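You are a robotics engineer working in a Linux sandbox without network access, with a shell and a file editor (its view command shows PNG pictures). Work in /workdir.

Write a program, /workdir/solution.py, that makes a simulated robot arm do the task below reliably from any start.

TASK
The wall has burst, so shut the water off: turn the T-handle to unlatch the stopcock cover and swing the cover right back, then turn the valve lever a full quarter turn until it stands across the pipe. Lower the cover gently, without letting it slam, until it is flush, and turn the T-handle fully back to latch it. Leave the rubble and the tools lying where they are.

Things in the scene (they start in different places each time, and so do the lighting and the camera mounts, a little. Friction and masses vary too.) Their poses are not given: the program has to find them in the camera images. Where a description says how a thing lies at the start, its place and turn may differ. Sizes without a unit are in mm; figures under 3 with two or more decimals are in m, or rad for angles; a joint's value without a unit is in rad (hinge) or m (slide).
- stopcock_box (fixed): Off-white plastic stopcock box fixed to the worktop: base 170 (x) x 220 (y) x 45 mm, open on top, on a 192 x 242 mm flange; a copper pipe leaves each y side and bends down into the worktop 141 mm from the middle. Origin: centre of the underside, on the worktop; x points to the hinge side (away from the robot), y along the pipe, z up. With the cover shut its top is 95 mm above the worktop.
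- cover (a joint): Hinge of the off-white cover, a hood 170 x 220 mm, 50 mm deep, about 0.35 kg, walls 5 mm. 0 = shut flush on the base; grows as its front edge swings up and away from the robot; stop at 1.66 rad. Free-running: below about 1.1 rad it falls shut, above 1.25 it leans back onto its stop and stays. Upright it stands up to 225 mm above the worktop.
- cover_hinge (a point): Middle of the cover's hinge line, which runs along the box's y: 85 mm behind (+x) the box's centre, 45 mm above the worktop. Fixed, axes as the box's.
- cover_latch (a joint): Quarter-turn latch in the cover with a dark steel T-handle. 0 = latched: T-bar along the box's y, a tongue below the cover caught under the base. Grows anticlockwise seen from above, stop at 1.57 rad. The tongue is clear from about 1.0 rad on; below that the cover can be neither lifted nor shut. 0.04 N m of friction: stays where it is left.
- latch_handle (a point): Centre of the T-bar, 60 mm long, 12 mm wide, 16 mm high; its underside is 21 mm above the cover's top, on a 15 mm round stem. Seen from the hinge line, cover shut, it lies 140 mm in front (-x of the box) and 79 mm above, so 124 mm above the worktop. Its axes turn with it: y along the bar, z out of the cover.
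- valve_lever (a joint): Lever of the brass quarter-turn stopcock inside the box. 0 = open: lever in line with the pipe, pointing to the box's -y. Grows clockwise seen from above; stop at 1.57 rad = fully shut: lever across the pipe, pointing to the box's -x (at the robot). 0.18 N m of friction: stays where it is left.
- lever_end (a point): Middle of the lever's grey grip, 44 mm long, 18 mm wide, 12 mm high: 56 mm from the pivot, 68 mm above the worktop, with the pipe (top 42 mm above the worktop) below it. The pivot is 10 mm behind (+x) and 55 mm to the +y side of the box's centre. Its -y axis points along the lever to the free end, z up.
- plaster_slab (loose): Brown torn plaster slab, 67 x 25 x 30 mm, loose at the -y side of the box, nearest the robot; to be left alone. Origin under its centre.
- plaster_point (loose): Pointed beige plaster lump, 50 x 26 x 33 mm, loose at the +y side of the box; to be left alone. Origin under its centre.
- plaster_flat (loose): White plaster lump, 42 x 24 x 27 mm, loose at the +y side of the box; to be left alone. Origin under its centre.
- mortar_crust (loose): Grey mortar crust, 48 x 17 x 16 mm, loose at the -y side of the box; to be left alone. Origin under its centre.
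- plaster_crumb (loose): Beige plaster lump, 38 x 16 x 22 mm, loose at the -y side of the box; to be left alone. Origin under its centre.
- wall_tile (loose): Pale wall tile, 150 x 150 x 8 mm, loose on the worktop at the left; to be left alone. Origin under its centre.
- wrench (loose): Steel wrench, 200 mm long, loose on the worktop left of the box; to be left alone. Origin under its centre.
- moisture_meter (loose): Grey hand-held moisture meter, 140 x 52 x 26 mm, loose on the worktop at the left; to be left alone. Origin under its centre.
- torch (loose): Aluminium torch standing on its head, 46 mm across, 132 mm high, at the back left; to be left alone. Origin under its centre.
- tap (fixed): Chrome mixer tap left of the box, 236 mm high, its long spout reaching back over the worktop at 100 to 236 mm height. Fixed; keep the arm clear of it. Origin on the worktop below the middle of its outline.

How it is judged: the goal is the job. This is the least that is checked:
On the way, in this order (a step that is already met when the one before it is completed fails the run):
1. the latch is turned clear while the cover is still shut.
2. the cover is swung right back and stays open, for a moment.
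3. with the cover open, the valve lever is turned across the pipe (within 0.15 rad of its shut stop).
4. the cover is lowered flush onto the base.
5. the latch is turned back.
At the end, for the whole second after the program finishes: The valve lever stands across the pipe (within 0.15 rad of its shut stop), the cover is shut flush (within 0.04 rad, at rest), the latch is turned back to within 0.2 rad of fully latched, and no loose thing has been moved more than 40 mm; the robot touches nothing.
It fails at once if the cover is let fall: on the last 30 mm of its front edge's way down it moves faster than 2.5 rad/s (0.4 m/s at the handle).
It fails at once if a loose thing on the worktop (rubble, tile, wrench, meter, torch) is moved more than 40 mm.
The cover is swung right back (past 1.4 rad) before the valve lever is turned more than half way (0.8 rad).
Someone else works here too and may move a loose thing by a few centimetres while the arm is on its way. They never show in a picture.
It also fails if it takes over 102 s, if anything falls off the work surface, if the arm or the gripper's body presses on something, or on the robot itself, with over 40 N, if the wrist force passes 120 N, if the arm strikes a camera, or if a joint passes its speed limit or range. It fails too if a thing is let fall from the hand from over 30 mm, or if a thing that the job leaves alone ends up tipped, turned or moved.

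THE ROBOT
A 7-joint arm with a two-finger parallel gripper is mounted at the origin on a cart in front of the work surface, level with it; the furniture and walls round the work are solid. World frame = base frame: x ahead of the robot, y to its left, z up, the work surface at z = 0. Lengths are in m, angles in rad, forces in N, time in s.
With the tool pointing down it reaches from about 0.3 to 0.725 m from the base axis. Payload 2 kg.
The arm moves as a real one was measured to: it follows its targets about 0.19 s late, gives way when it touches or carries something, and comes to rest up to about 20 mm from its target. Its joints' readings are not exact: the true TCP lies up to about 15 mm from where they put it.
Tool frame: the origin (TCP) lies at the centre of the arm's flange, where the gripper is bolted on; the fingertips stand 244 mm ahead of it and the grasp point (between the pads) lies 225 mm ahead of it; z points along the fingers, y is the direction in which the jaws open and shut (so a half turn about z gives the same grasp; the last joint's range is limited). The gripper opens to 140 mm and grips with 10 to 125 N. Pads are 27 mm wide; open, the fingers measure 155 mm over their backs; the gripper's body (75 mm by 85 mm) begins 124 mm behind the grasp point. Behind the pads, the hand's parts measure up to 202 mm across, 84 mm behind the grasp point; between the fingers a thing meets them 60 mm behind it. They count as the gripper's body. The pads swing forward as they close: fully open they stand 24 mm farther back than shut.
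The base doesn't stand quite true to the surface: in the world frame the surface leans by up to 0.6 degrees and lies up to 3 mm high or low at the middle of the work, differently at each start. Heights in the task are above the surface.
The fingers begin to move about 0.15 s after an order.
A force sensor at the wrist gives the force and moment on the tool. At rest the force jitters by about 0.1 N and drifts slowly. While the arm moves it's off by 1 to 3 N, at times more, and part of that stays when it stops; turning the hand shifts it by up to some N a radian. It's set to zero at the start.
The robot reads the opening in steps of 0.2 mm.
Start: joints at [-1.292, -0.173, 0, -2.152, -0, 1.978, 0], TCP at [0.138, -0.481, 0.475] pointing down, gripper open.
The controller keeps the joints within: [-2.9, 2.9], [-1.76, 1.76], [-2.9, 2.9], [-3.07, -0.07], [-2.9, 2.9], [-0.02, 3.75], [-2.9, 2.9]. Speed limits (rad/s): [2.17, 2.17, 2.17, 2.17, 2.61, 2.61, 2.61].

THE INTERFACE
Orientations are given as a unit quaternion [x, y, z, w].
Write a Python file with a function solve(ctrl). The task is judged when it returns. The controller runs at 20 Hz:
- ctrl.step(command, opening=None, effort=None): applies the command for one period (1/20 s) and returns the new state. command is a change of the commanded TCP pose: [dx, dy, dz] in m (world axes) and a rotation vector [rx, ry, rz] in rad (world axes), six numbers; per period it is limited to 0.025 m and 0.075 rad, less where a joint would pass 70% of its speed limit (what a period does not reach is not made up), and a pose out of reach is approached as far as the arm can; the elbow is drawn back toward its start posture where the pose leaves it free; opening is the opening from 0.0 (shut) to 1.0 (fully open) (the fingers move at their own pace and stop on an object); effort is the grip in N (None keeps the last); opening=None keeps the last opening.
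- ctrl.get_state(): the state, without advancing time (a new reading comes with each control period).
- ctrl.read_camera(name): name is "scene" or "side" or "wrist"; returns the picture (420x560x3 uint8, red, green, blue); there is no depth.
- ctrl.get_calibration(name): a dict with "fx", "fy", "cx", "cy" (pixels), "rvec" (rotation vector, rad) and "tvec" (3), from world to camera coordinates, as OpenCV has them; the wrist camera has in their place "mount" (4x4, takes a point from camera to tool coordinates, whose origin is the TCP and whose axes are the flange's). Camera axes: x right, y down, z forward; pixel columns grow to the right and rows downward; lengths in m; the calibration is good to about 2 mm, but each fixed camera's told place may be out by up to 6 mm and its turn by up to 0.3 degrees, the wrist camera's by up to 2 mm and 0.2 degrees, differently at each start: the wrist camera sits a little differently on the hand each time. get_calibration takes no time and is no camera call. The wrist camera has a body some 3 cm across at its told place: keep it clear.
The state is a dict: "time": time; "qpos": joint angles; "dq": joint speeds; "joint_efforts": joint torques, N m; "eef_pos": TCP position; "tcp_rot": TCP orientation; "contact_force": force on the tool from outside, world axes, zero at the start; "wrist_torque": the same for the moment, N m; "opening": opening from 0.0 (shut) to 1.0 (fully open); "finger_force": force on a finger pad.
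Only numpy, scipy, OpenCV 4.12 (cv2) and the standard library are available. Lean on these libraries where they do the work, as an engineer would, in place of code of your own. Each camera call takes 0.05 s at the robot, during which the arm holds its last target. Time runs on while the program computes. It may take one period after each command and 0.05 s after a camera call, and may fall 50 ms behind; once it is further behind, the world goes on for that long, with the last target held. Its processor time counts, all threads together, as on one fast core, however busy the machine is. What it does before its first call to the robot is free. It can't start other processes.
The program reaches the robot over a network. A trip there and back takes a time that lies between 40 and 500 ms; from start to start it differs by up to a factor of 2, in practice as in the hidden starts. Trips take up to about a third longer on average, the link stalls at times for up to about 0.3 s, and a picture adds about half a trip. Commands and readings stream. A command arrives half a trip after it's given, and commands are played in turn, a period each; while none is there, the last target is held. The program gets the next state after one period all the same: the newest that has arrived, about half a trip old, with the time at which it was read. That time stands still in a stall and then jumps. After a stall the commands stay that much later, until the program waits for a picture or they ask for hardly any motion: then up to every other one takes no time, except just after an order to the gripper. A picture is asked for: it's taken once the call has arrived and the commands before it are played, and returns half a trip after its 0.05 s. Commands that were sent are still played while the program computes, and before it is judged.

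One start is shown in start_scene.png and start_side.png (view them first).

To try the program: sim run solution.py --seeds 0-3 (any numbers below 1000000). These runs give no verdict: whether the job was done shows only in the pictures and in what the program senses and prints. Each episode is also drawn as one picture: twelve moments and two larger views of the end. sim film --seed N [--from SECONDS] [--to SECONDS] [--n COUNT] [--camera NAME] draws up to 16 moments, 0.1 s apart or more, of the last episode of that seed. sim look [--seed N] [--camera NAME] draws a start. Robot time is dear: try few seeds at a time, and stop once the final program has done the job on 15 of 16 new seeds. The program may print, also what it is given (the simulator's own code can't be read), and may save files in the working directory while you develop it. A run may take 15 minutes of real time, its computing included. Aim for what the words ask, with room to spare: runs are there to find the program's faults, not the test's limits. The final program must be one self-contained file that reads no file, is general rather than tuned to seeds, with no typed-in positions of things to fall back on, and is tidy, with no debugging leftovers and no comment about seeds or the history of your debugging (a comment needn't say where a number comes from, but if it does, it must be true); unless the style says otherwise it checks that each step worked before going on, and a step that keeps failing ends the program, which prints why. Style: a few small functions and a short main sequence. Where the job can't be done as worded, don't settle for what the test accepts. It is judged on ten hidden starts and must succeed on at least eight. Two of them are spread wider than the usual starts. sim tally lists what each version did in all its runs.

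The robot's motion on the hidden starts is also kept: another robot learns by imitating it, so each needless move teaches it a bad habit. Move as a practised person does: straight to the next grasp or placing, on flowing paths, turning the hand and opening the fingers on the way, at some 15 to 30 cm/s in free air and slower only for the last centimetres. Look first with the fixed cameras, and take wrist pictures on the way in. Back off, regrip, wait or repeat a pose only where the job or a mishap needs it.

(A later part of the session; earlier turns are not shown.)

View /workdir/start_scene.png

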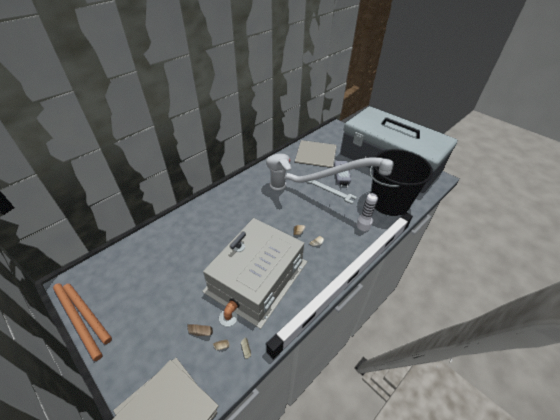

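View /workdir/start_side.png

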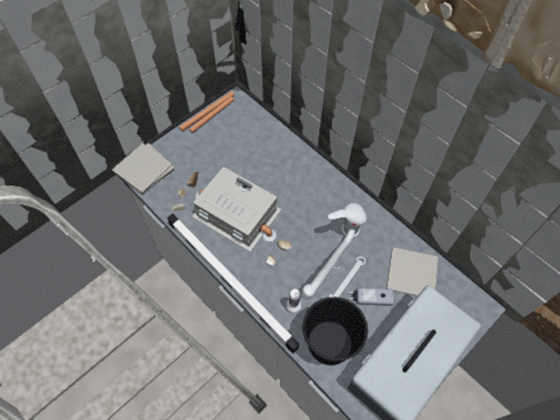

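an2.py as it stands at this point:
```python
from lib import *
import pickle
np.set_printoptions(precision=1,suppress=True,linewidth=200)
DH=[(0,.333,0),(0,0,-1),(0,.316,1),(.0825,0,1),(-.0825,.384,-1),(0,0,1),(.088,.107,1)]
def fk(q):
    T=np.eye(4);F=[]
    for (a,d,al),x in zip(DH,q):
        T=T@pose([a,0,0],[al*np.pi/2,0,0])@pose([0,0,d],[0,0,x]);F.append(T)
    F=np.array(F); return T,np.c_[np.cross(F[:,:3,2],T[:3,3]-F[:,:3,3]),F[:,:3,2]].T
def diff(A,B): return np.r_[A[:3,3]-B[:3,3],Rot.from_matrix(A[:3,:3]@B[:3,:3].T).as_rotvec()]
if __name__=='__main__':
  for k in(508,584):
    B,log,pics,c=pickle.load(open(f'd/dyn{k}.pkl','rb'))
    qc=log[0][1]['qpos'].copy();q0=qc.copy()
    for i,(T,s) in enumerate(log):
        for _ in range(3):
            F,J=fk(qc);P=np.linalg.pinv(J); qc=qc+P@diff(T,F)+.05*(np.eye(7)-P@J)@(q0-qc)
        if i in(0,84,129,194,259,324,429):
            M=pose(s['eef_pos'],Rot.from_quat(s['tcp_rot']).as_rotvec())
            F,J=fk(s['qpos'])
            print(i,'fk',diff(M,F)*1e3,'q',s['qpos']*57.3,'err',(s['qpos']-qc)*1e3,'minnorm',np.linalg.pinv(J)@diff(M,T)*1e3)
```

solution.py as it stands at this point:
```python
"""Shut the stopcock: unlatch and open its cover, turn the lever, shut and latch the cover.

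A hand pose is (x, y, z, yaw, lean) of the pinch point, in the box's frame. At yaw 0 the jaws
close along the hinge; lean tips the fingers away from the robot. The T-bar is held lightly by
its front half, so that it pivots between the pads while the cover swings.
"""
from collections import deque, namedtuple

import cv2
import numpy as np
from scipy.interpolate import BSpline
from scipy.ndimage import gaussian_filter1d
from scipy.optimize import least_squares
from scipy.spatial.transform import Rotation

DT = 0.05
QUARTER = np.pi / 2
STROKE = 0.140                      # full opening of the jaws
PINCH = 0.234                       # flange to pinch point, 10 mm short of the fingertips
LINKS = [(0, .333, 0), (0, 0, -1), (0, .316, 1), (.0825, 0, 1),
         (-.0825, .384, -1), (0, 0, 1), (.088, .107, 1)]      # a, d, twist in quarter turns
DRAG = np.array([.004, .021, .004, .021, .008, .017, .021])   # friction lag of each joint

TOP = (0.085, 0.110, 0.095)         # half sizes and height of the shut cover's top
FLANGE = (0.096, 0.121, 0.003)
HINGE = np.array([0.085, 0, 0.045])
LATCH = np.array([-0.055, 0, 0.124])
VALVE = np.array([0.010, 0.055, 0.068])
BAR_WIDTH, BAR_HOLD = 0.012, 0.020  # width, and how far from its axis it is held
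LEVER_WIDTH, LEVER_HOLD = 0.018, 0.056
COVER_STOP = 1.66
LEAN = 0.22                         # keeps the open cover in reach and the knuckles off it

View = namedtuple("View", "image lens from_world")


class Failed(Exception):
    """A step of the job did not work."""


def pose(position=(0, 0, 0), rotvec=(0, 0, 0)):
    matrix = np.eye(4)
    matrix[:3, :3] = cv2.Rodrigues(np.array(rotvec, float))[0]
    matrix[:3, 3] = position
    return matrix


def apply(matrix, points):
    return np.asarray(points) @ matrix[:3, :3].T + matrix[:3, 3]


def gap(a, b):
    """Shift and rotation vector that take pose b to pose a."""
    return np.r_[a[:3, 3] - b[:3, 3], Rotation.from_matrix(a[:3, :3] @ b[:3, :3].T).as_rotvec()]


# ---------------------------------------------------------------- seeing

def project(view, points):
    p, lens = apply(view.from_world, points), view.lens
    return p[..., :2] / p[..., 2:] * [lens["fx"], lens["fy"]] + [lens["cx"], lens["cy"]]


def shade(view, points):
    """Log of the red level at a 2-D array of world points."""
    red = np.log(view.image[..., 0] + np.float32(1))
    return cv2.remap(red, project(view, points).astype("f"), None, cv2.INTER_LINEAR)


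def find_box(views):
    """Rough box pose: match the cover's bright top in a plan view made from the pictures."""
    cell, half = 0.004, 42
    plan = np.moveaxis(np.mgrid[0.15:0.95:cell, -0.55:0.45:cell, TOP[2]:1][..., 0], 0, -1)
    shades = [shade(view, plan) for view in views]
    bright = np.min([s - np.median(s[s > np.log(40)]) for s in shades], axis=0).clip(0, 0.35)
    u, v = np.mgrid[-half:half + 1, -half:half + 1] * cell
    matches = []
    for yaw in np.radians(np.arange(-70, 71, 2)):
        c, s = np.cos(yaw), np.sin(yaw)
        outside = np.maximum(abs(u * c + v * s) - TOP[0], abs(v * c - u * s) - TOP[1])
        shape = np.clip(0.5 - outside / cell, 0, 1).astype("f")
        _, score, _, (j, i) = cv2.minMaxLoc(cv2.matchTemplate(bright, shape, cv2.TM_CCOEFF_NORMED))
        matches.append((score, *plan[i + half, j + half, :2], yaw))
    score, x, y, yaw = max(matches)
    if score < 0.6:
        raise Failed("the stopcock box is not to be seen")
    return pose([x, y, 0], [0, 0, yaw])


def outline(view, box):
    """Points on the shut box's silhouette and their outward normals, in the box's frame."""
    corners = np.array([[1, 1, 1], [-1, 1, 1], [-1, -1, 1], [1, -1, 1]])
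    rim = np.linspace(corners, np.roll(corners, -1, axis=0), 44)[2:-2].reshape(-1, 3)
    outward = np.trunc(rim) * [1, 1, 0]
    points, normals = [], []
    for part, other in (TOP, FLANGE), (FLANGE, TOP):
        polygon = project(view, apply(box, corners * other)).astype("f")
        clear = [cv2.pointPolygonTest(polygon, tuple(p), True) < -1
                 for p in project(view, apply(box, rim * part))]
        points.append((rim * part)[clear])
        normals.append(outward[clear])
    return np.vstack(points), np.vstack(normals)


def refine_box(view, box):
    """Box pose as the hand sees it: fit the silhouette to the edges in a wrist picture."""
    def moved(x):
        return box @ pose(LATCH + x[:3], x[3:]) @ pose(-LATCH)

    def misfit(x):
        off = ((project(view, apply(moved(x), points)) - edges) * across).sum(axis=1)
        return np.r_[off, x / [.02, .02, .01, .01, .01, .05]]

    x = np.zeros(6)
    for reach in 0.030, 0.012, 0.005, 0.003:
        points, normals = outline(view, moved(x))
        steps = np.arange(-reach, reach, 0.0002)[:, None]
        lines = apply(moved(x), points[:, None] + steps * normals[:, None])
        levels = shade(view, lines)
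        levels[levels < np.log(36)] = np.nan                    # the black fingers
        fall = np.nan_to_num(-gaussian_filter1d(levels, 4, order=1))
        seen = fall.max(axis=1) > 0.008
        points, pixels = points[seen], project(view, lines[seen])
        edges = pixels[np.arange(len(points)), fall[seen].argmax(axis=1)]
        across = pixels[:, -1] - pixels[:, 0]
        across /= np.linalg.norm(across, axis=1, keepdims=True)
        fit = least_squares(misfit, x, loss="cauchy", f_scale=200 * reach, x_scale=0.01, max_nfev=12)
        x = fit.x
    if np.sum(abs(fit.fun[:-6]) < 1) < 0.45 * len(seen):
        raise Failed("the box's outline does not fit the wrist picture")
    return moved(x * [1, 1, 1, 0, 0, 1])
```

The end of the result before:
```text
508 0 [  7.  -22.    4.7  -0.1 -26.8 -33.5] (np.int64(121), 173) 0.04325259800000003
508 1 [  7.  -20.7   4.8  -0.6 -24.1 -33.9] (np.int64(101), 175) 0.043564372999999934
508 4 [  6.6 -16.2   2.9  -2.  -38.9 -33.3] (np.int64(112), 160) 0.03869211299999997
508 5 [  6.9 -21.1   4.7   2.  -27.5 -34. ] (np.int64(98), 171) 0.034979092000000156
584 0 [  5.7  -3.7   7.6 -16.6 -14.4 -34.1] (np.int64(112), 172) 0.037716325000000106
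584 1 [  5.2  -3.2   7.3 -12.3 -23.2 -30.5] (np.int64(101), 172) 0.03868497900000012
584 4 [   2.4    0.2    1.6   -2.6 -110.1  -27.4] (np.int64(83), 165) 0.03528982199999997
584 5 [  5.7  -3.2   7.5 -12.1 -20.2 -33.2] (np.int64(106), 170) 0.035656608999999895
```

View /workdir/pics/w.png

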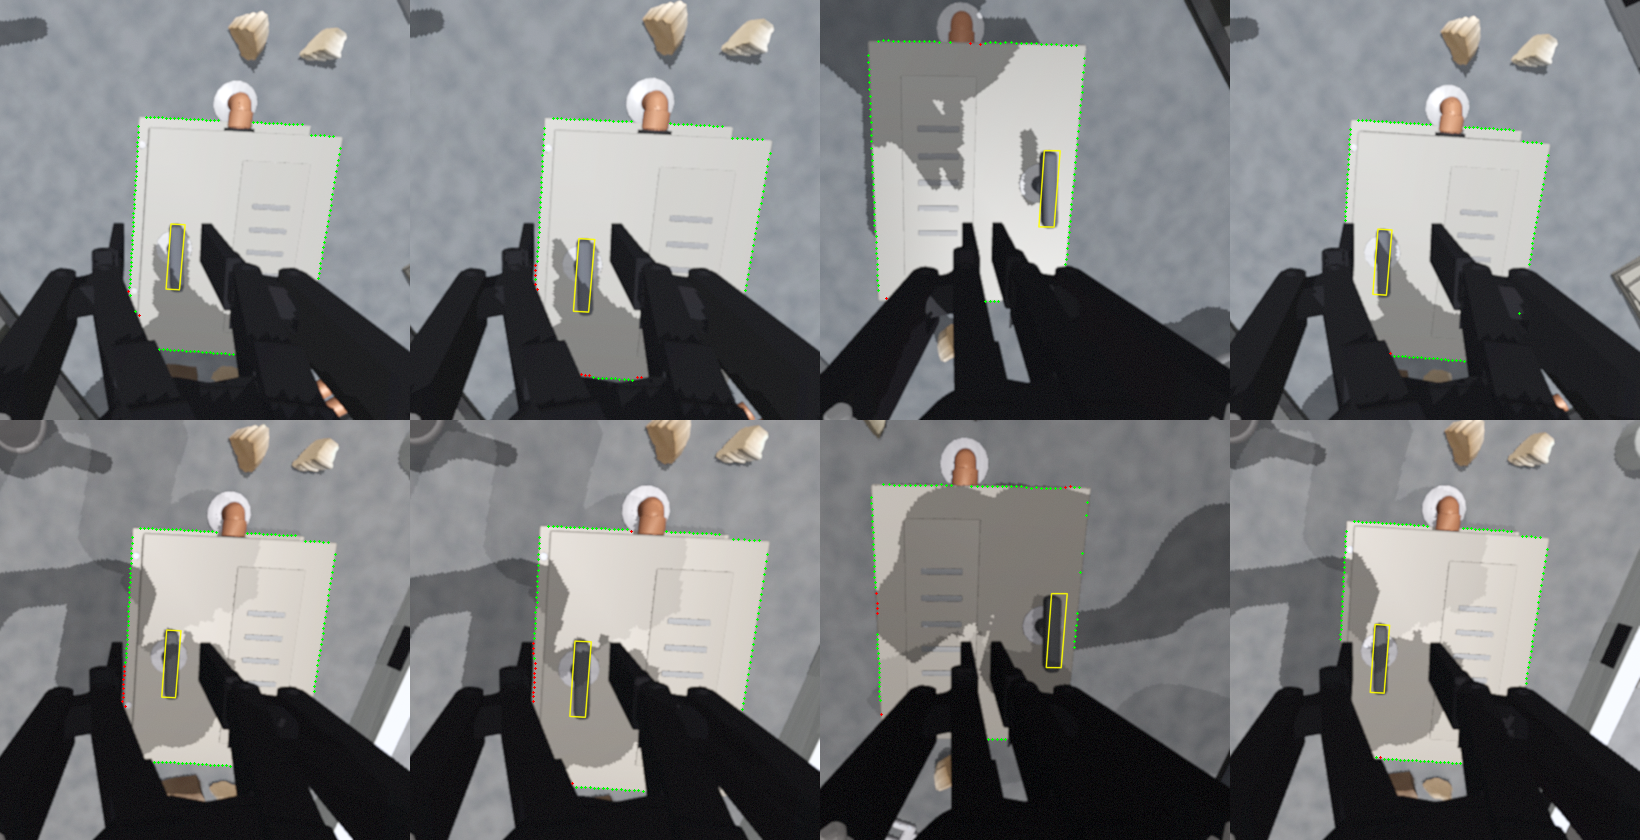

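```bash
cd /workdir; cat > ch.py <<'E'
import pickle,numpy as np,cv2
ims=[]
for k in(508,584):
    B,log,pics,c=pickle.load(open(f'd/dyn{k}.pkl','rb'))
    for im in(pics[0][0],pics[4][0],pickle.load(open('d/s%d.pkl'%(2 if k==508 else 8),'rb'))['scene'][0]):
        l=np.log(im+1.); ims.append(np.clip(128+(l[...,0]-l[...,2])*600,0,255).astype('u1'))
    print(pics[0][0][380,150],pics[0][0][260,326])
cv2.imwrite('pics/w.png',np.vstack([np.hstack(ims[:3]),np.hstack(ims[3:])]))
E
python3 ch.py
```

View /workdir/pics/w.png

```text
[22 24 27] [127 132 143]
[15 12 17] [72 73 75]
```

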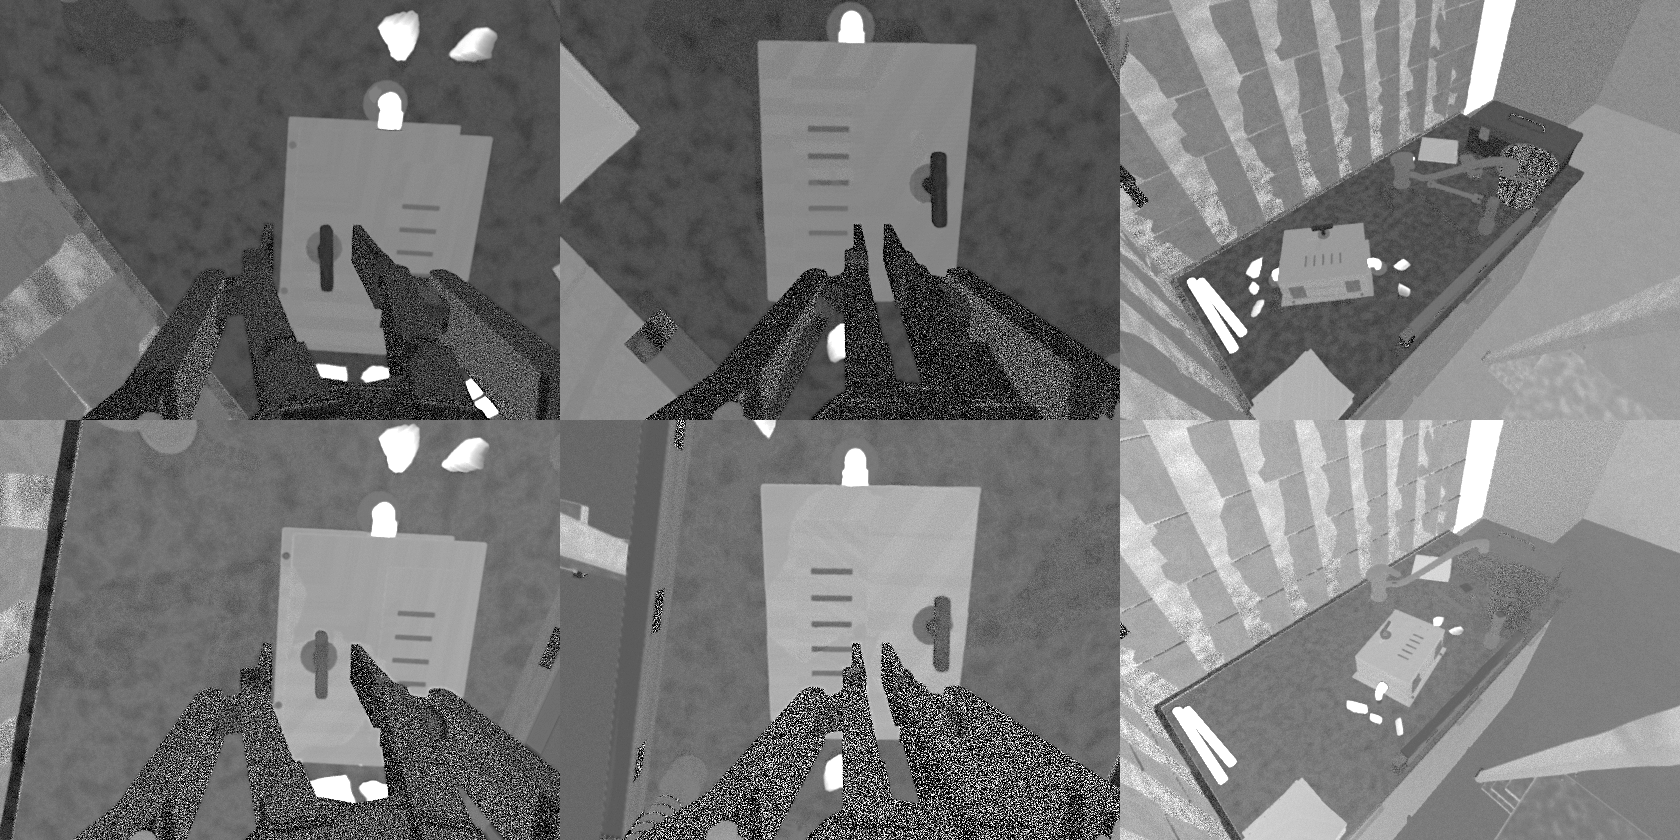

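```bash
cd /workdir; python3 - <<'E'
s=open('solution.py').read()
a=s.index('def shade('); b=s.index('def find_box')
s=s[:a]+'''def colours(view, points):
    """Brightness and warmth (log of red over blue, blind to shadows) at a grid of world points."""
    rgb = cv2.remap(view.image + np.float32(1), project(view, points).astype("f"), None,
                    cv2.INTER_LINEAR, borderValue=(1, 1, 1))
    return rgb[..., 0], np.log(rgb[..., 0] / rgb[..., 2])


'''+s[b:]
s=s.replace('''    shades = [shade(view, plan) for view in views]
    bright = np.min([s - np.median(s[s > np.log(40)]) for s in shades], axis=0).clip(0, 0.35)
''','''    likeness = np.min([(light / np.median(light[light > BLACK]) - 1).clip(0, 0.4)
                       + 2 * (warmth - np.percentile(warmth[light > BLACK], 25)).clip(0, 0.12)
                       for light, warmth in (colours(view, plan) for view in views)], axis=0)
''').replace('''        _, score, _, (j, i) = cv2.minMaxLoc(cv2.matchTemplate(bright, shape, cv2.TM_CCOEFF_NORMED))
''','''        scores = cv2.matchTemplate(likeness.astype("f"), shape, cv2.TM_CCOEFF_NORMED)
        _, score, _, (j, i) = cv2.minMaxLoc(scores)
''').replace('''        levels = shade(view, lines)
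        levels[levels < np.log(36)] = np.nan                    # the black fingers
        fall = np.nan_to_num(-gaussian_filter1d(levels, 4, order=1))
        seen = fall.max(axis=1) > 0.008
''','''        light, warmth = colours(view, lines)
        warmth[(light < BLACK) | (warmth > np.median(warmth[:, 0]) + 0.1)] = np.nan  # hand, rubble
        fall = np.nan_to_num(-gaussian_filter1d(warmth, 4, order=1))
        seen = fall.max(axis=1) > 0.004
''').replace('''
View = ''','''BLACK = 36                          # darker than this is the hand

View = ''')
s+='''

def heading(view, box, pivot, span, width, angles):
    """Which of the angles (anticlockwise from -y) a grey handle points along in the warm box."""
    along, side = np.meshgrid(np.linspace(*span, 20), np.linspace(-width, width, 12))
    patch = np.stack([side, -along, 0 * side], axis=-1)
    inside = abs(side) < width / 2
    contrasts = []
    for angle in angles:
        light, warmth = colours(view, apply(box @ pose(pivot, [0, 0, angle]), patch))
        warmth = np.minimum(warmth, np.percentile(warmth, 25) + 0.15)
        hidden = np.mean(light < BLACK) > 0.3
        contrasts.append(0 if hidden else warmth[~inside].mean() - warmth[inside].mean())
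    if max(contrasts) < 0.03:
        raise Failed("the handle is not to be seen where it should be")
    return angles[np.argmax(contrasts)]


# ---------------------------------------------------------------- moving

def jacobian(joints):
    frames = [np.eye(4)]
    for (a, d, twist), q in zip(LINKS, joints):
        frames.append(frames[-1] @ pose([a, 0, 0], [twist * QUARTER, 0, 0]) @ pose([0, 0, d], [0, 0, q]))
    axes, origins = np.array(frames)[1:, :3, 2:].transpose(2, 0, 1)
    return np.c_[np.cross(axes, origins[-1] - origins), axes].T


class Arm:
    """Streams hand poses to the robot, making up for the friction in its joints."""

    def __init__(self, ctrl, box):
        self.ctrl, self.box, self.state = ctrl, box, ctrl.get_state()
        self.command, self.target = self.flange(), self.hand()
        self.recent = deque([self.target], maxlen=16)
        self.lead, self.trim = np.zeros(7), np.zeros(5)

    def flange(self):
        return pose(self.state["eef_pos"], Rotation.from_quat(self.state["tcp_rot"]).as_rotvec())

    def hand(self):
        frame = np.linalg.inv(self.box) @ self.flange() @ pose([0, 0, PINCH], [np.pi, 0, 0])
        pitch, _, yaw = Rotation.from_matrix(frame[:3, :3]).as_euler("YXZ")
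        return np.r_[frame[:3, 3], yaw, -pitch]

    def flange_for(self, hand):
        return (self.box @ pose(hand[:3], [0, -hand[4], 0]) @ pose(rotvec=[0, 0, hand[3]])
                @ pose([0, 0, PINCH], [np.pi, 0, 0]))

    def width(self):
        return self.state["opening"] * STROKE

    def step(self, target, width=None, effort=None):
        jac = jacobian(self.state["qpos"])
        turn = np.linalg.pinv(jac) @ gap(self.flange_for(target), self.flange_for(self.target))
        self.lead = np.clip(self.lead + 3 * turn, -DRAG, DRAG)
        self.target = target
        command = self.flange_for(target + self.trim)
        ahead = jac @ self.lead
        command[:3, :3] = pose(rotvec=ahead[3:])[:3, :3] @ command[:3, :3]
        command[:3, 3] += ahead[:3]
        self.state = self.ctrl.step(gap(command, self.command), width and width / STROKE, effort)
        self.command = command

    def follow(self, path, speed, width=None):
        """Run along path(0..1), easing in and out; speed is the peak speed."""
        knots = np.linspace(0, 1, 60)
        strides = np.diff([path(u) for u in knots], axis=0)
        times = np.r_[0, np.cumsum(np.linalg.norm(strides / [speed, speed, speed, 1.2, 1.2], axis=1))]
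        count = int(max(QUARTER * times[-1], 0.8) / DT)
        for phase in np.linspace(0, np.pi, count + 1)[1:]:
            self.step(path(np.interp(times[-1] * (1 - np.cos(phase)) / 2, times, knots)), width)

    def glide(self, *hands, speed=0.3, width=None):
        """Move to the last pose on a curve that is drawn toward the ones before it."""
        points = np.array([self.target, *hands])
        degree = min(2, len(hands))
        knots = np.pad(np.linspace(0, 1, len(points) - degree + 1), degree, "edge")
        self.follow(BSpline(knots, points, degree), speed, width)

    def settle(self):
        """Hold until fresh readings show the hand and the fingers at rest."""
        history = []
        for _ in range(50):
            self.step(self.target)
            if not history or self.state["time"] > history[-1][0]:
                history.append(np.r_[self.state["time"], self.hand() * [1, 1, 1, .1, .1], self.width()])
            if len(history) > 2 and np.ptp(history[-3:], axis=0)[1:].max() < 0.0006:
                return

    def jaws(self, width, effort=None):
        before = self.width()
        for _ in range(40):
            self.step(self.target, width, effort)
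            if abs(self.width() - before) > 0.004:
                return
        raise Failed("the fingers do not move")

    def look(self):
        self.settle()
        image, lens = self.ctrl.read_camera("wrist"), self.ctrl.get_calibration("wrist")
        self.state = self.ctrl.get_state()
        return View(image, lens, np.linalg.inv(self.flange() @ lens["mount"]))

    def rebase(self, box):
        before = self.hand()
        self.box = box
        self.target = self.target + self.hand() - before


# ---------------------------------------------------------------- the job

def on_bar(latch, cover=0.0):
    point = apply(pose(LATCH - HINGE, [0, 0, latch]), [0, BAR_HOLD, 0])
    return np.r_[apply(pose(HINGE, [0, cover, 0]), point), latch - QUARTER, LEAN * cover / COVER_STOP]


def on_lever(valve):
    return np.r_[apply(pose(VALVE, [0, 0, -valve]), [0, -LEVER_HOLD, 0]), QUARTER - valve, LEAN]


def above(hand, height):
    return hand + [0, 0, height, 0, 0]


def fixed_view(ctrl, name):
    lens = ctrl.get_calibration(name)
    return View(ctrl.read_camera(name), lens, pose(lens["tvec"], lens["rvec"]))


def solve(ctrl):
    arm = Arm(ctrl, find_box([fixed_view(ctrl, name) for name in ("scene", "side")]))
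    arm.glide([-0.055, -0.03, 0.21, -QUARTER, 0], speed=0.33, width=0.04)
    view = arm.look()
    arm.rebase(refine_box(view, arm.box))
    latch = heading(view, arm.box, LATCH, (-0.028, 0.028), BAR_WIDTH, np.arange(-0.1, 0.7, 0.02))
    MARK(arm,'latch %.2f'%latch)
    arm.glide(above(on_bar(latch), 0.04), on_bar(latch), speed=0.15)
    arm.settle(); MARK(arm,'at bar',1)
    arm.jaws(0, 15); arm.settle(); MARK(arm,'gripped',1)
    arm.follow(lambda u: on_bar(latch + u * (QUARTER - latch)), 0.1)
    arm.settle(); MARK(arm,'unlatched',1)
    arm.follow(lambda u: on_bar(QUARTER, u * COVER_STOP), 0.15)
    arm.settle(); MARK(arm,'open',1)
    arm.jaws(0.04)
    arm.settle(); MARK(arm,'released',1)
    arm.glide(above(arm.target, 0.09), above(on_lever(0), 0.21), above(on_lever(0), 0.14))
    arm.settle(); MARK(arm,'over lever',1)
'''
open('solution.py','w').write(s)
E
cat > harness.py <<'E'

# ---- development harness
import pickle as _pk
np.set_printoptions(precision=1,suppress=True,linewidth=200)
_LOG=[];_PICS=[];_ARM=[]
def MARK(arm,name,pic=0):
    s=arm.state;R=arm.box[:3,:3].T
    print('%5.1f %-12s'%(s['time'],name),'err',(arm.hand()-arm.target)*1e3,'w %.1f'%(arm.width()*1e3),'F',R@s['contact_force'],'Tz %.2f'%s['wrist_torque'][2],'ff %.0f'%s['finger_force'])
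    if pic: arm.look()
_step=Arm.step
def _s(self,*a,**k):
    _step(self,*a,**k); _ARM[:]=[self]; _LOG.append((np.array(self.target),self.hand(),self.state,self.box))
Arm.step=_s
_look=Arm.look
def _l(self,*a):
    v=_look(self,*a);_PICS.append((tuple(v),self.state['time']));return v
Arm.look=_l
_solve=solve
def solve(ctrl):
    k=int(abs(ctrl.get_calibration('scene')['tvec'][0])*1e7%100000); print('key',k)
    try: _solve(ctrl)
    finally: _pk.dump((_LOG,_PICS),open('d/k_%d.pkl'%k,'wb'))
E
cat > go.sh <<'E'
cat solution.py harness.py > dev.py; sim run dev.py --seeds $1 | tee o.txt
python3 - <<'P'
import re,os
for s,k in re.findall(r'seed (\d+):.*?key (\d+)',open('o.txt').read(),re.S): os.rename(f'd/k_{k}.pkl',f'd/r{s}.pkl')
P
E
cat > show.py <<'E'
import pickle,sys,numpy as np,cv2
np.set_printoptions(precision=1,suppress=True,linewidth=200)
L,P=pickle.load(open(f'd/r{sys.argv[1]}.pkl','rb'))
I=[p[0][0] for p in P]
while len(I)%3: I.append(I[0]*0)
cv2.imwrite('pics/w.png',np.vstack([np.hstack(I[i:i+3]) for i in range(0,len(I),3)])[...,::-1])
if len(sys.argv)>2:
  for t,h,s,b in L[::int(sys.argv[4]) if len(sys.argv)>4 else 4]:
    if float(sys.argv[2])<=s['time']<=float(sys.argv[3]):
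        d=h[:3]-[.085,0,.045]
        print('%.2f'%s['time'],np.round(t*1e3),np.round(h*1e3),'r %.1f a %.2f'%(np.hypot(d[0],d[2])*1e3,np.arctan2(d[2],-d[0])-np.arctan2(79,160)),'F',b[:3,:3].T@s['contact_force'],'T',b[:3,:3].T@s['wrist_torque']*10,'w %.1f ff %.0f'%(s['opening']*140,s['finger_force']))
E
bash go.sh 2; python3 show.py 2 3 30
```

View /workdir/pics/w.png

```text
seed 2: ran (18.62 s)
  peaks (forces smoothed over 0.04 s; joint_speed as a share of its limit): {'wrist_N': 11.94, 'joint_speed': 0.45}
  printed:
    key 48741
      3.5 latch 0.12   err [ 1.2  7.9 -0.2  1.7  2.7] w 39.9 F [ 0.5 -0.7  0.2] Tz 0.01 ff 0
      4.9 at bar       err [-13.6   0.2 -17.    6.5 -43.1] w 39.9 F [ 0.8 -0.3 -0.1] Tz 0.00 ff 0
      5.8 gripped      err [ -1.3   3.1 -15.5   9.   -8.1] w 11.6 F [ 1.9 -0.6  0.4] Tz 0.03 ff 15
      8.6 unlatched    err [  3.1   4.8 -10.8   0.7  -4.4] w 11.4 F [ 3.9  2.4 -6.7] Tz -0.02 ff 15
     12.3 open         err [-12.6   6.   -0.9  -0.5 -18.7] w 11.2 F [-8.8  1.9  4.6] Tz 0.18 ff 17
     13.4 released     err [ 2.  -0.7 -5.2 -2.7  2.8] w 39.9 F [-0.1  0.  -0.1] Tz 0.00 ff 0
     16.8 over lever   err [ -9.4  -0.1 -12.1   1.1 -28. ] w 39.9 F [-0.7 -0.  -0.1] Tz 0.00 ff 0
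seed 2 drawn, picture: /workdir/pics/film_17_2.png
1 run
3.06 [  -55.   -30.   210. -1571.     0.] [  -54.   -24.   210. -1560.     5.] r 215.6 a 0.41 F [ 0.1 -0.6  0. ] T [ 1.4 -0.8  0.1] w 39.9 ff 0
3.25 [  -55.   -30.   210. -1571.     0.] [  -54.   -21.   209. -1566.     3.] r 215.2 a 0.41 F [ 0.3 -0.8  0.1] T [ 0.5 -0.7  0.1] w 39.9 ff 0
3.71 [  -59.    -4.   196. -1491.    -1.] [  -58.    -1.   204. -1500.     0.] r 214.1 a 0.38 F [ 0.2 -0.6  0.3] T [ 0.4 -0.5  0. ] w 39.9 ff 0
3.91 [  -58.     9.   174. -1470.    -1.] [  -60.    -1.   201. -1496.    -6.] r 212.7 a 0.36 F [ 0.3 -0.6  1.9] T [ 0.4 -1.4  0.1] w 39.9 ff 0
4.10 [  -58.    18.   146. -1454.    -0.] [  -67.     1.   178. -1480.   -30.] r 202.3 a 0.26 F [ 0.3 -1.3  0.1] T [ 0.2 -1.   0.1] w 39.9 ff 0
4.30 [  -57.    20.   127. -1451.    -0.] [  -70.    12.   147. -1460.   -38.] r 185.8 a 0.12 F [ 0.4 -0.1 -0.2] T [ 1.2 -1.4 -0. ] w 39.9 ff 0
4.51 [  -57.    20.   124. -1451.     0.] [  -70.    19.   121. -1448.   -39.] r 172.8 a -0.00 F [-0.6 -0.5  0.3] T [ 1.5 -2.1  0.1] w 39.9 ff 0
4.71 [  -57.    20.   124. -1451.     0.] [  -71.    20.   108. -1445.   -43.] r 168.1 a -0.08 F [ 0.8 -0.6  0.2] T [ 1.9 -2.8  0.1] w 39.9 ff 0
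4.91 [  -57.    20.   124. -1451.     0.] [  -71.    20.   107. -1444.   -43.] r 167.9 a -0.08 F [ 0.5 -0.4 -0.1] T [ 1.  -2.2  0. ] w 39.9 ff 0
5.34 [  -57.    20.   124. -1451.     0.] [  -71.    20.   107. -1443.   -42.] r 168.0 a -0.08 F [ 0.7 -0.4 -0.2] T [ 1.4 -3.2  0.1] w 39.9 ff 0
5.55 [  -57.    20.   124. -1451.     0.] [  -69.    20.   108. -1443.   -37.] r 166.6 a -0.07 F [ 6.9  0.2 -3.7] T [  4.9 -26.6   0.8] w 34.2 ff 3
5.74 [  -57.    20.   124. -1451.     0.] [  -59.    23.   108. -1442.    -8.] r 157.1 a -0.04 F [ 1.6 -0.8  1. ] T [-0.1 -8.   0.3] w 11.6 ff 15
5.95 [  -57.    20.   124. -1451.     0.] [  -59.    23.   109. -1442.    -8.] r 157.2 a -0.04 F [ 2.7 -0.3 -0.2] T [  1.7 -11.6   0.2] w 11.6 ff 15
6.38 [  -58.    20.   124. -1413.     0.] [  -59.    23.   109. -1442.    -8.] r 157.2 a -0.04 F [ 3.8  0.1 -1.1] T [  3.  -14.7   0.3] w 11.6 ff 15
6.58 [  -60.    19.   124. -1305.     0.] [  -59.    23.   109. -1429.    -7.] r 157.3 a -0.04 F [ 2.5 -0.5 -0.9] T [ 1.8 -9.5 -0. ] w 11.6 ff 15
6.78 [  -63.    18.   124. -1137.     0.] [  -60.    23.   109. -1365.    -7.] r 158.1 a -0.04 F [-0.4 -0.1 -1.2] T [ 2.4  1.3 -0.6] w 11.6 ff 15
6.98 [ -67.   16.  124. -927.    0.] [  -61.    22.   111. -1235.    -3.] r 160.0 a -0.03 F [ 0.9 -0.3 -3.4] T [ 1.4 -0.7 -0.4] w 11.4 ff 15
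7.18 [ -70.   13.  124. -696.    0.] [  -63.    21.   112. -1051.    -2.] r 162.7 a -0.03 F [ 0.7  0.6 -4.2] T [ 4.6 -1.1 -0.3] w 11.4 ff 15
7.38 [ -73.    9.  124. -468.    0.] [ -66.   18.  113. -834.   -3.] r 165.7 a -0.04 F [ 1.6  1.1 -5.5] T [ 4.4 -4.  -0.2] w 11.4 ff 15
7.58 [ -74.    5.  124. -267.    0.] [ -69.   15.  113. -607.   -4.] r 168.2 a -0.04 F [ 2.7  1.3 -4.9] T [ 3.2 -5.6 -0.2] w 11.4 ff 15
7.78 [ -75.    2.  124. -112.    0.] [ -71.   12.  113. -397.   -5.] r 169.9 a -0.04 F [ 2.3  1.3 -6.5] T [ 3.8 -7.9 -0.2] w 11.4 ff 15
7.98 [-75.   0. 124. -21.   0.] [ -72.    9.  113. -213.   -5.] r 170.8 a -0.05 F [ 3.3  2.1 -5.9] T [ 5.  -9.1 -0.1] w 11.4 ff 15
8.18 [-75.   0. 124.   0.   0.] [-72.   6. 113. -80.  -5.] r 171.1 a -0.05 F [ 3.8  2.1 -6.2] T [  6.  -10.1  -0.1] w 11.4 ff 15
8.38 [-75.   0. 124.   0.   0.] [-72.   5. 113. -14.  -5.] r 171.1 a -0.05 F [ 3.7  2.4 -6.3] T [  5.8 -10.5  -0.2] w 11.4 ff 15
8.58 [-75.   0. 124.   0.   0.] [-72.   5. 113.   1.  -4.] r 171.1 a -0.05 F [ 3.9  2.4 -6.7] T [  5.4 -10.6  -0.2] w 11.4 ff 15
9.03 [-75.   0. 124.   0.   0.] [-72.   5. 113.   3.  -4.] r 171.1 a -0.05 F [ 3.9  2.2 -6.6] T [  5.4 -10.6  -0.3] w 11.4 ff 15
9.22 [-73.   0. 128.   0.   4.] [-72.   5. 113.   3.  -4.] r 171.1 a -0.05 F [ 4.3  2.4 -6.9] T [  5.5 -10.7  -0.2] w 11.4 ff 15
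9.42 [-68.   0. 137.   0.  11.] [-71.   5. 115.   3.  -1.] r 171.0 a -0.04 F [ 4.2  2.4 -7.6] T [  6.7 -13.1  -0.2] w 11.4 ff 15
9.62 [-59.   0. 150.   0.  23.] [-66.   5. 124.   1.  12.] r 170.3 a 0.02 F [ 0.7  1.3 -7.9] T [2.4 2.7 0.2] w 11.4 ff 17
9.82 [-46.   0. 166.   0.  38.] [-59.   5. 136.  -2.  21.] r 170.4 a 0.10 F [ 0.9  1.4 -7.8] T [2.4 3.9 0.1] w 11.4 ff 17
10.03 [-28.   0. 183.   0.  57.] [-54.   5. 144.  -2.  28.] r 170.5 a 0.16 F [-0.1  1.9 -8.4] T [ 2.2  5.4 -0. ] w 11.4 ff 18
10.22 [ -5.   0. 199.   0.  77.] [-46.   4. 156.  -2.  35.] r 171.5 a 0.24 F [ 1.1  1.7 -9.1] T [ 3.4  4.5 -0.1] w 11.4 ff 19
10.43 [ 21.   0. 212.   0.  99.] [-37.   4. 166.  -1.  37.] r 171.9 a 0.32 F [-1.7  2.2 -7.4] T [ 5.6 12.6  0.1] w 11.4 ff 20
10.62 [ 50.   0. 220.   0. 121.] [-27.   4. 176.   0.  30.] r 172.0 a 0.41 F [-4.9  1.9 -5.1] T [ 3.2 24.1  0.3] w 11.4 ff 21
10.82 [ 79.   0. 223.   0. 143.] [ -6.   4. 192.   1.  47.] r 172.6 a 0.56 F [-5.4  0.6 -2. ] T [ 2.  26.3  0.2] w 11.4 ff 21
11.03 [106.   0. 222.   0. 163.] [ 25.   4. 207.  -1.  80.] r 172.7 a 0.76 F [-4.6  1.2 -1.1] T [ 2.4 21.2  0.1] w 11.4 ff 19
11.22 [131.   0. 218.   0. 182.] [ 63.   5. 215.  -2. 122.] r 171.5 a 0.98 F [-1.4  1.4 -1.4] T [ 2.3 10.8  0.1] w 11.4 ff 15
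11.43 [150.   0. 211.   0. 197.] [ 96.   5. 215.  -3. 150.] r 170.5 a 1.18 F [-1.9  2.2 -0.7] T [ 2.4 11.8  0.2] w 11.4 ff 15
11.62 [165.   0. 205.   0. 209.] [121.   5. 211.  -3. 168.] r 170.3 a 1.32 F [-1.8  2.5 -0.1] T [ 2.6 14.   0.5] w 11.4 ff 16
11.82 [174.   0. 200.   0. 216.] [140.   6. 207.  -2. 182.] r 170.6 a 1.44 F [-1.5  2.   1.2] T [ 3.3 13.8  1.1] w 11.4 ff 17
12.03 [178.   0. 197.   0. 220.] [157.   6. 200.  -1. 196.] r 171.1 a 1.54 F [-1.4  2.1  0.8] T [ 4.  13.1  1.3] w 11.2 ff 17
12.22 [178.   0. 197.   0. 220.] [165.   6. 196.  -1. 201.] r 171.4 a 1.60 F [-7.3  2.3  0.2] T [ 3.1 32.1  1.7] w 11.2 ff 17
12.43 [178.   0. 197.   0. 220.] [165.   6. 196.  -0. 201.] r 171.4 a 1.60 F [-8.9  2.4  5.1] T [ 4.3 34.2  1.9] w 11.2 ff 17
12.86 [178.   0. 197.   0. 220.] [165.   6. 196.  -0. 201.] r 171.4 a 1.60 F [-8.7  2.1  5.5] T [ 4.5 34.   1.9] w 11.2 ff 18
13.06 [178.   0. 197.   0. 220.] [173.   3. 197.   0. 218.] r 175.6 a 1.64 F [0.3 0.4 0.4] T [-0.4  3.8  0. ] w 39.2 ff 0
13.26 [178.   0. 197.   0. 220.] [179.  -1. 193.  -3. 223.] r 175.3 a 1.68 F [-0.4  0.3  0.1] T [-0.6  4.2 -0.1] w 39.9 ff 0
13.46 [178.   0. 197.   0. 220.] [180.  -1. 192.  -3. 223.] r 175.4 a 1.69 F [-0.1 -0.   0.3] T [-0.2  4.4  0. ] w 39.9 ff 0
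13.89 [178.  -0. 199.   0. 220.] [181.  -1. 193.  -2. 224.] r 176.1 a 1.69 F [-0.1  0.2  0. ] T [-0.2  4.5  0. ] w 39.9 ff 0
14.09 [177.  -0. 214.   7. 220.] [181.  -1. 193.  -2. 225.] r 176.3 a 1.69 F [-0.   0.3 -0.2] T [-0.3  4.7  0.1] w 39.9 ff 0
14.28 [172.  -0. 239.  57. 220.] [185.   0. 202.  -1. 235.] r 186.1 a 1.68 F [-0.4  0.3 -2.3] T [-0.2  5.1 -0.1] w 39.9 ff 0
14.49 [159.  -0. 262. 181. 220.] [188.   2. 237.  26. 254.] r 217.8 a 1.60 F [0.7 0.4 0.1] T [-0.4  4.5 -0.1] w 39.9 ff 0
14.69 [139.  -0. 276. 361. 220.] [173.   2. 260. 110. 239.] r 232.6 a 1.50 F [0.3 0.3 1.2] T [-0.5  4.4 -0.1] w 39.9 ff 0
14.89 [117.  -0. 282. 571. 220.] [154.   3. 267. 257. 217.] r 232.1 a 1.41 F [ 0.1  0.7 -0.4] T [-0.6  4.  -0.1] w 39.9 ff 0
15.08 [ 93.  -1. 283. 795. 220.] [137.   4. 276. 439. 218.] r 237.0 a 1.33 F [-0.5  0.1  0.1] T [-0.6  3.8 -0.1] w 39.9 ff 0
15.29 [  69.   -1.  280. 1016.  220.] [114.   5. 285. 661. 220.] r 242.0 a 1.23 F [-0.5  0.3  0.8] T [-0.8  3.6 -0.1] w 39.9 ff 0
15.49 [  47.   -1.  272. 1221.  220.] [ 89.   4. 285. 883. 214.] r 239.8 a 1.13 F [-0.9  0.3  0.8] T [-1.   3.6 -0. ] w 39.9 ff 0
15.69 [  29.   -1.  260. 1394.  220.] [  65.    4.  279. 1092.  211.] r 234.7 a 1.03 F [-0.8  0.2  0.6] T [-1.5  3.4 -0.2] w 39.9 ff 0
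15.89 [  16.   -1.  241. 1515.  220.] [  42.    7.  269. 1288.  209.] r 227.7 a 0.92 F [-0.8  0.9  0.7] T [-0.7  3.5  0.1] w 39.9 ff 0
16.09 [  11.   -1.  220. 1565.  220.] [  24.    7.  253. 1441.  209.] r 216.6 a 0.83 F [-1.8  1.   0.6] T [-0.7  3.5  0.2] w 39.9 ff 0
16.28 [  10.   -1.  208. 1571.  220.] [  14.    3.  232. 1529.  209.] r 200.4 a 0.75 F [-0.8  0.3  0.2] T [-0.9  3.4  0.2] w 39.9 ff 0
16.49 [  10.   -1.  208. 1571.  220.] [   5.    0.  208. 1564.  201.] r 181.9 a 0.65 F [-0.7 -0.3 -0.5] T [-0.8  3.3  0.1] w 39.9 ff 0
16.68 [  10.   -1.  208. 1571.  220.] [   1.   -1.  197. 1571.  192.] r 173.4 a 0.60 F [-1.2 -0.1 -1. ] T [-0.7  3.1  0.1] w 39.9 ff 0
16.79 [  10.   -1.  208. 1571.  220.] [   1.   -1.  196. 1572.  192.] r 173.0 a 0.60 F [-0.7 -0.  -0.1] T [-0.6  2.6  0. ] w 39.9 ff 0
```

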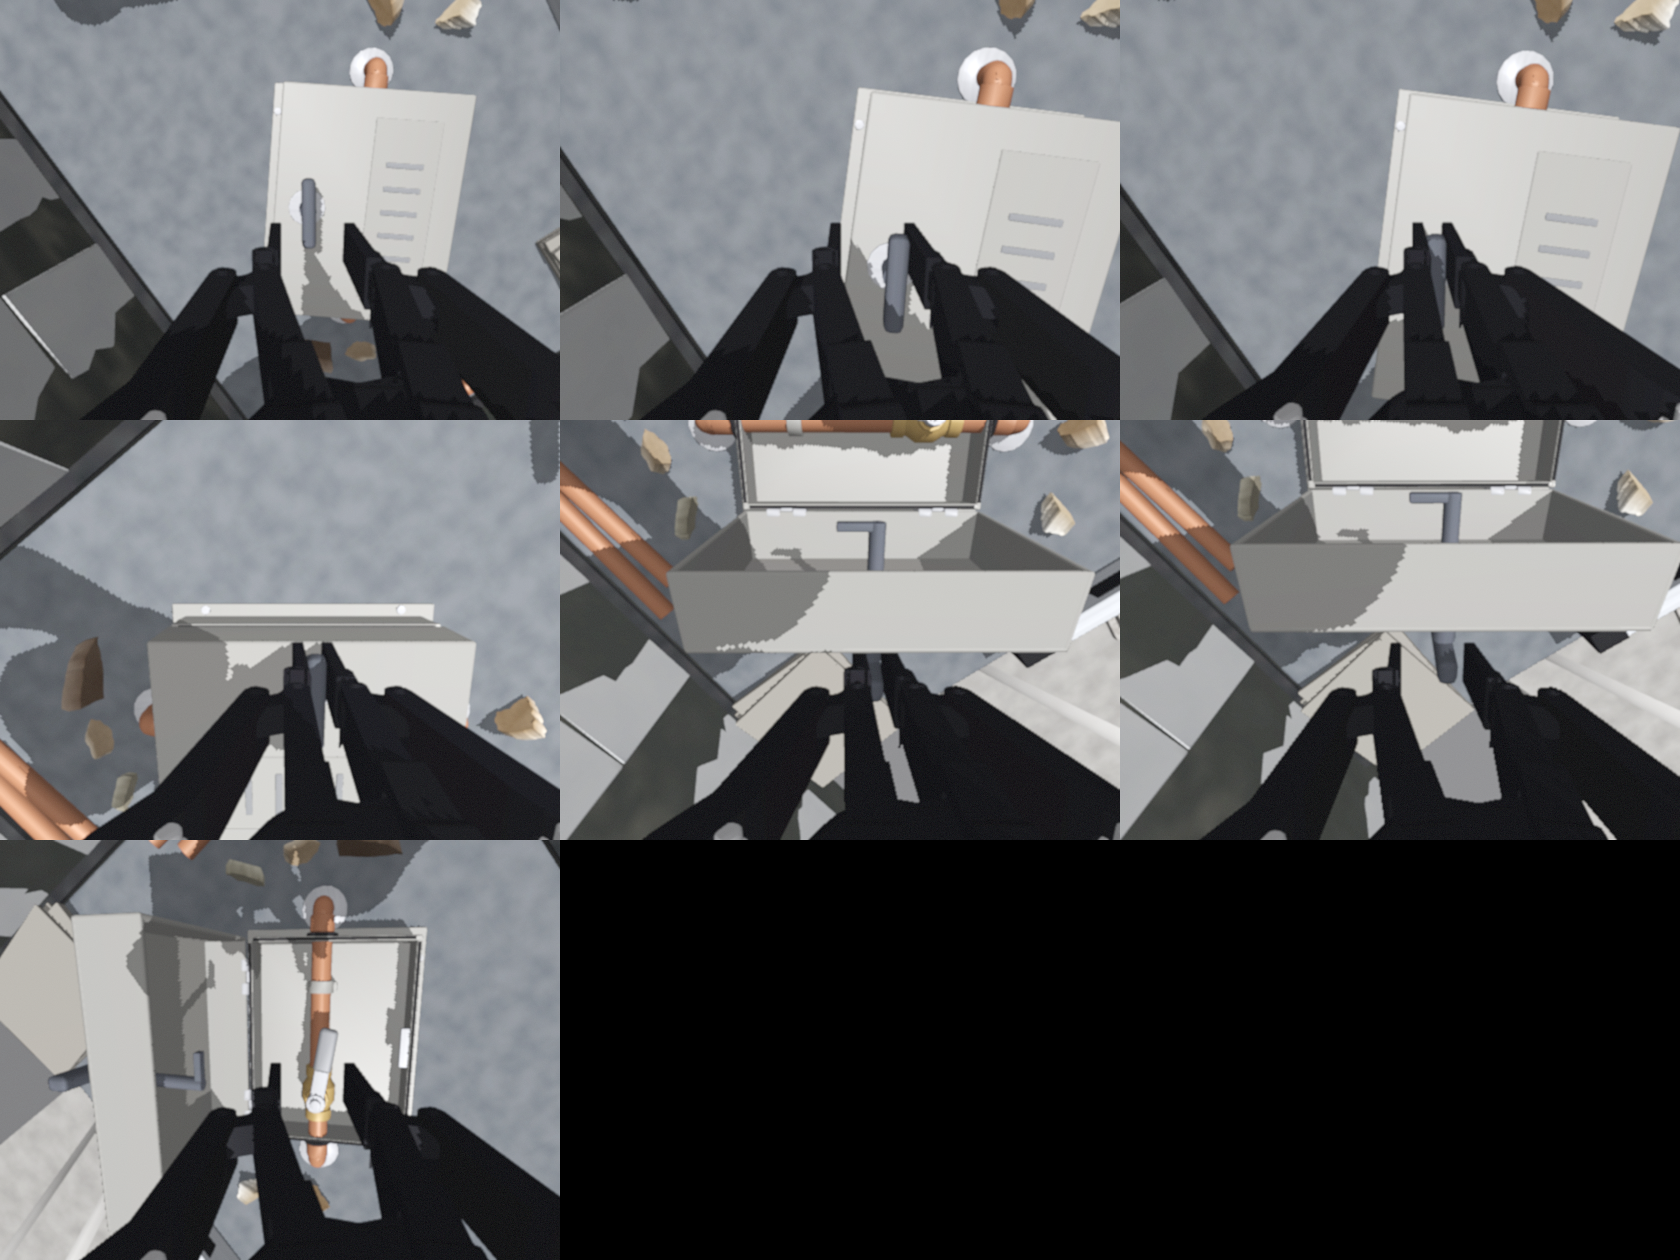

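```bash
cd /workdir; cat > an3.py <<'E'
from an2 import *
from scipy.optimize import least_squares
D=[]
for k in(508,584):
    B,log,pics,c=pickle.load(open(f'd/dyn{k}.pkl','rb'))
    for i in(84,129,194,259,324,429):
        T,s=log[i];M=pose(s['eef_pos'],Rot.from_quat(s['tcp_rot']).as_rotvec());F,J=fk(s['qpos'])
        dq=s['qpos']-log[i-32][1]['qpos']
        D.append((J,diff(T,M),dq,s['dq']))
np.set_printoptions(precision=2)
Kq=np.diag([40,30,50,25,35,25,10.])
for kx in(400,750):
  print(kx)
  for J,e,dq,v in D:
    K=Kq+J.T@np.diag([kx]*3+[15]*3)@J
    print(K@np.linalg.pinv(J)@e,np.round(dq*1e3))
B,log,pics,c=pickle.load(open(f'd/dyn508.pkl','rb'))
print([round(s['qpos'][2],2) for T,s in log[::10]])
E
python3 an3.py | sed 's/np.float64//g'
```

```text
400
[-0.2   0.08  0.26  1.82 -0.4   0.9   0.52] [ 263.  122. -130.   85.  -62.   12.  301.]
[-0.08 -0.1   0.23 -0.02 -0.46  0.9   0.52] [ 121.   46. -113.  -36.  -27.   74.   21.]
[ 0.12 -1.9   0.12 -0.25 -0.73  0.56 -0.52] [  31.  -24.  -35.  -25.   -6.    4. -415.]
[-0.71 -0.16 -0.72  1.82 -0.74  0.54 -0.53] [-20. 125.  -4. 172. -16.  25. -13.]
[ 0.52 -2.39  0.53 -0.06 -0.91 -0.6  -0.46] [   0.  -55.   10.  -69.    0.  -70. -403.]
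[-0.08 -2.25  0.01 -0.07  0.24 -0.51  0.54] [ -0. -18.   5. -13.   0.  -7. 365.]
[-0.09  0.21  0.16  1.68 -0.56  0.46  0.55] [ 358.  319.  -99.  253. -168.   22.  374.]
[ 0.05 -0.23  0.12  0.01 -0.58  0.76  0.54] [ 146.   43. -142.  -32.  -15.   67.   11.]
[ 0.07 -2.15  0.05 -0.23 -0.7   0.56 -0.5 ] [  30.  -14.  -39.  -16.   -0.    2. -407.]
[ 0.18 -0.25  0.24  1.85  0.46  0.46  0.28] [ 15. 187.   0. 275.  10.  19.  -0.]
[ 0.07 -2.75 -0.02  0.01 -1.15 -0.45 -0.46] [  -3.  -67.   -2.  -96.  -50.  -41. -408.]
[ 0.3  -2.36  0.38 -0.15 -0.12 -0.65  0.56] [  1. -15.   0. -14.   0.  -2. 229.]
750
[-0.05 -0.08  0.4   2.8  -0.37  1.25  0.52] [ 263.  122. -130.   85.  -62.   12.  301.]
[ 0.1   0.08  0.42 -0.09 -0.45  0.9   0.52] [ 121.   46. -113.  -36.  -27.   74.   21.]
[-0.06 -2.62 -0.05 -0.23 -0.75  0.44 -0.52] [  31.  -24.  -35.  -25.   -6.    4. -415.]
[-1.47 -0.56 -1.45  2.74 -0.76  0.82 -0.53] [-20. 125.  -4. 172. -16.  25. -13.]
[ 0.64 -3.8   0.65  0.31 -0.9  -0.7  -0.46] [   0.  -55.   10.  -69.    0.  -70. -403.]
[ 0.14 -3.51  0.22  0.23  0.26 -0.63  0.54] [ -0. -18.   5. -13.   0.  -7. 365.]
[ 0.06  0.04  0.31  2.56 -0.54  0.78  0.55] [ 358.  319.  -99.  253. -168.   22.  374.]
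[ 0.27 -0.14  0.34 -0.02 -0.56  0.77  0.54] [ 146.   43. -142.  -32.  -15.   67.   11.]
[-0.14 -3.06 -0.15 -0.13 -0.71  0.45 -0.5 ] [  30.  -14.  -39.  -16.   -0.    2. -407.]
[ 0.46 -0.74  0.49  2.71  0.47  0.75  0.28] [ 15. 187.   0. 275.  10.  19.  -0.]
[-0.17 -4.39 -0.23  0.5  -1.17 -0.54 -0.46] [  -3.  -67.   -2.  -96.  -50.  -41. -408.]
[ 0.75 -3.75  0.83  0.17 -0.08 -0.79  0.56] [  1. -15.   0. -14.   0.  -2. 229.]
[(-0.0), (0.0), (0.08), (0.2), (0.34), (0.46), (0.49), (0.44), (0.37), (0.31), (0.26), (0.22), (0.19), (0.15), (0.13), (0.08), (0.03), (-0.02), (-0.02), (-0.02), (-0.02), (-0.03), (-0.04), (-0.05), (-0.05), (-0.05), (-0.05), (-0.05), (-0.01), (0.01), (0.03), (0.03), (0.03), (0.03), (0.03), (0.03), (0.03), (0.04), (0.06), (0.08), (0.09), (0.09), (0.09)]
```

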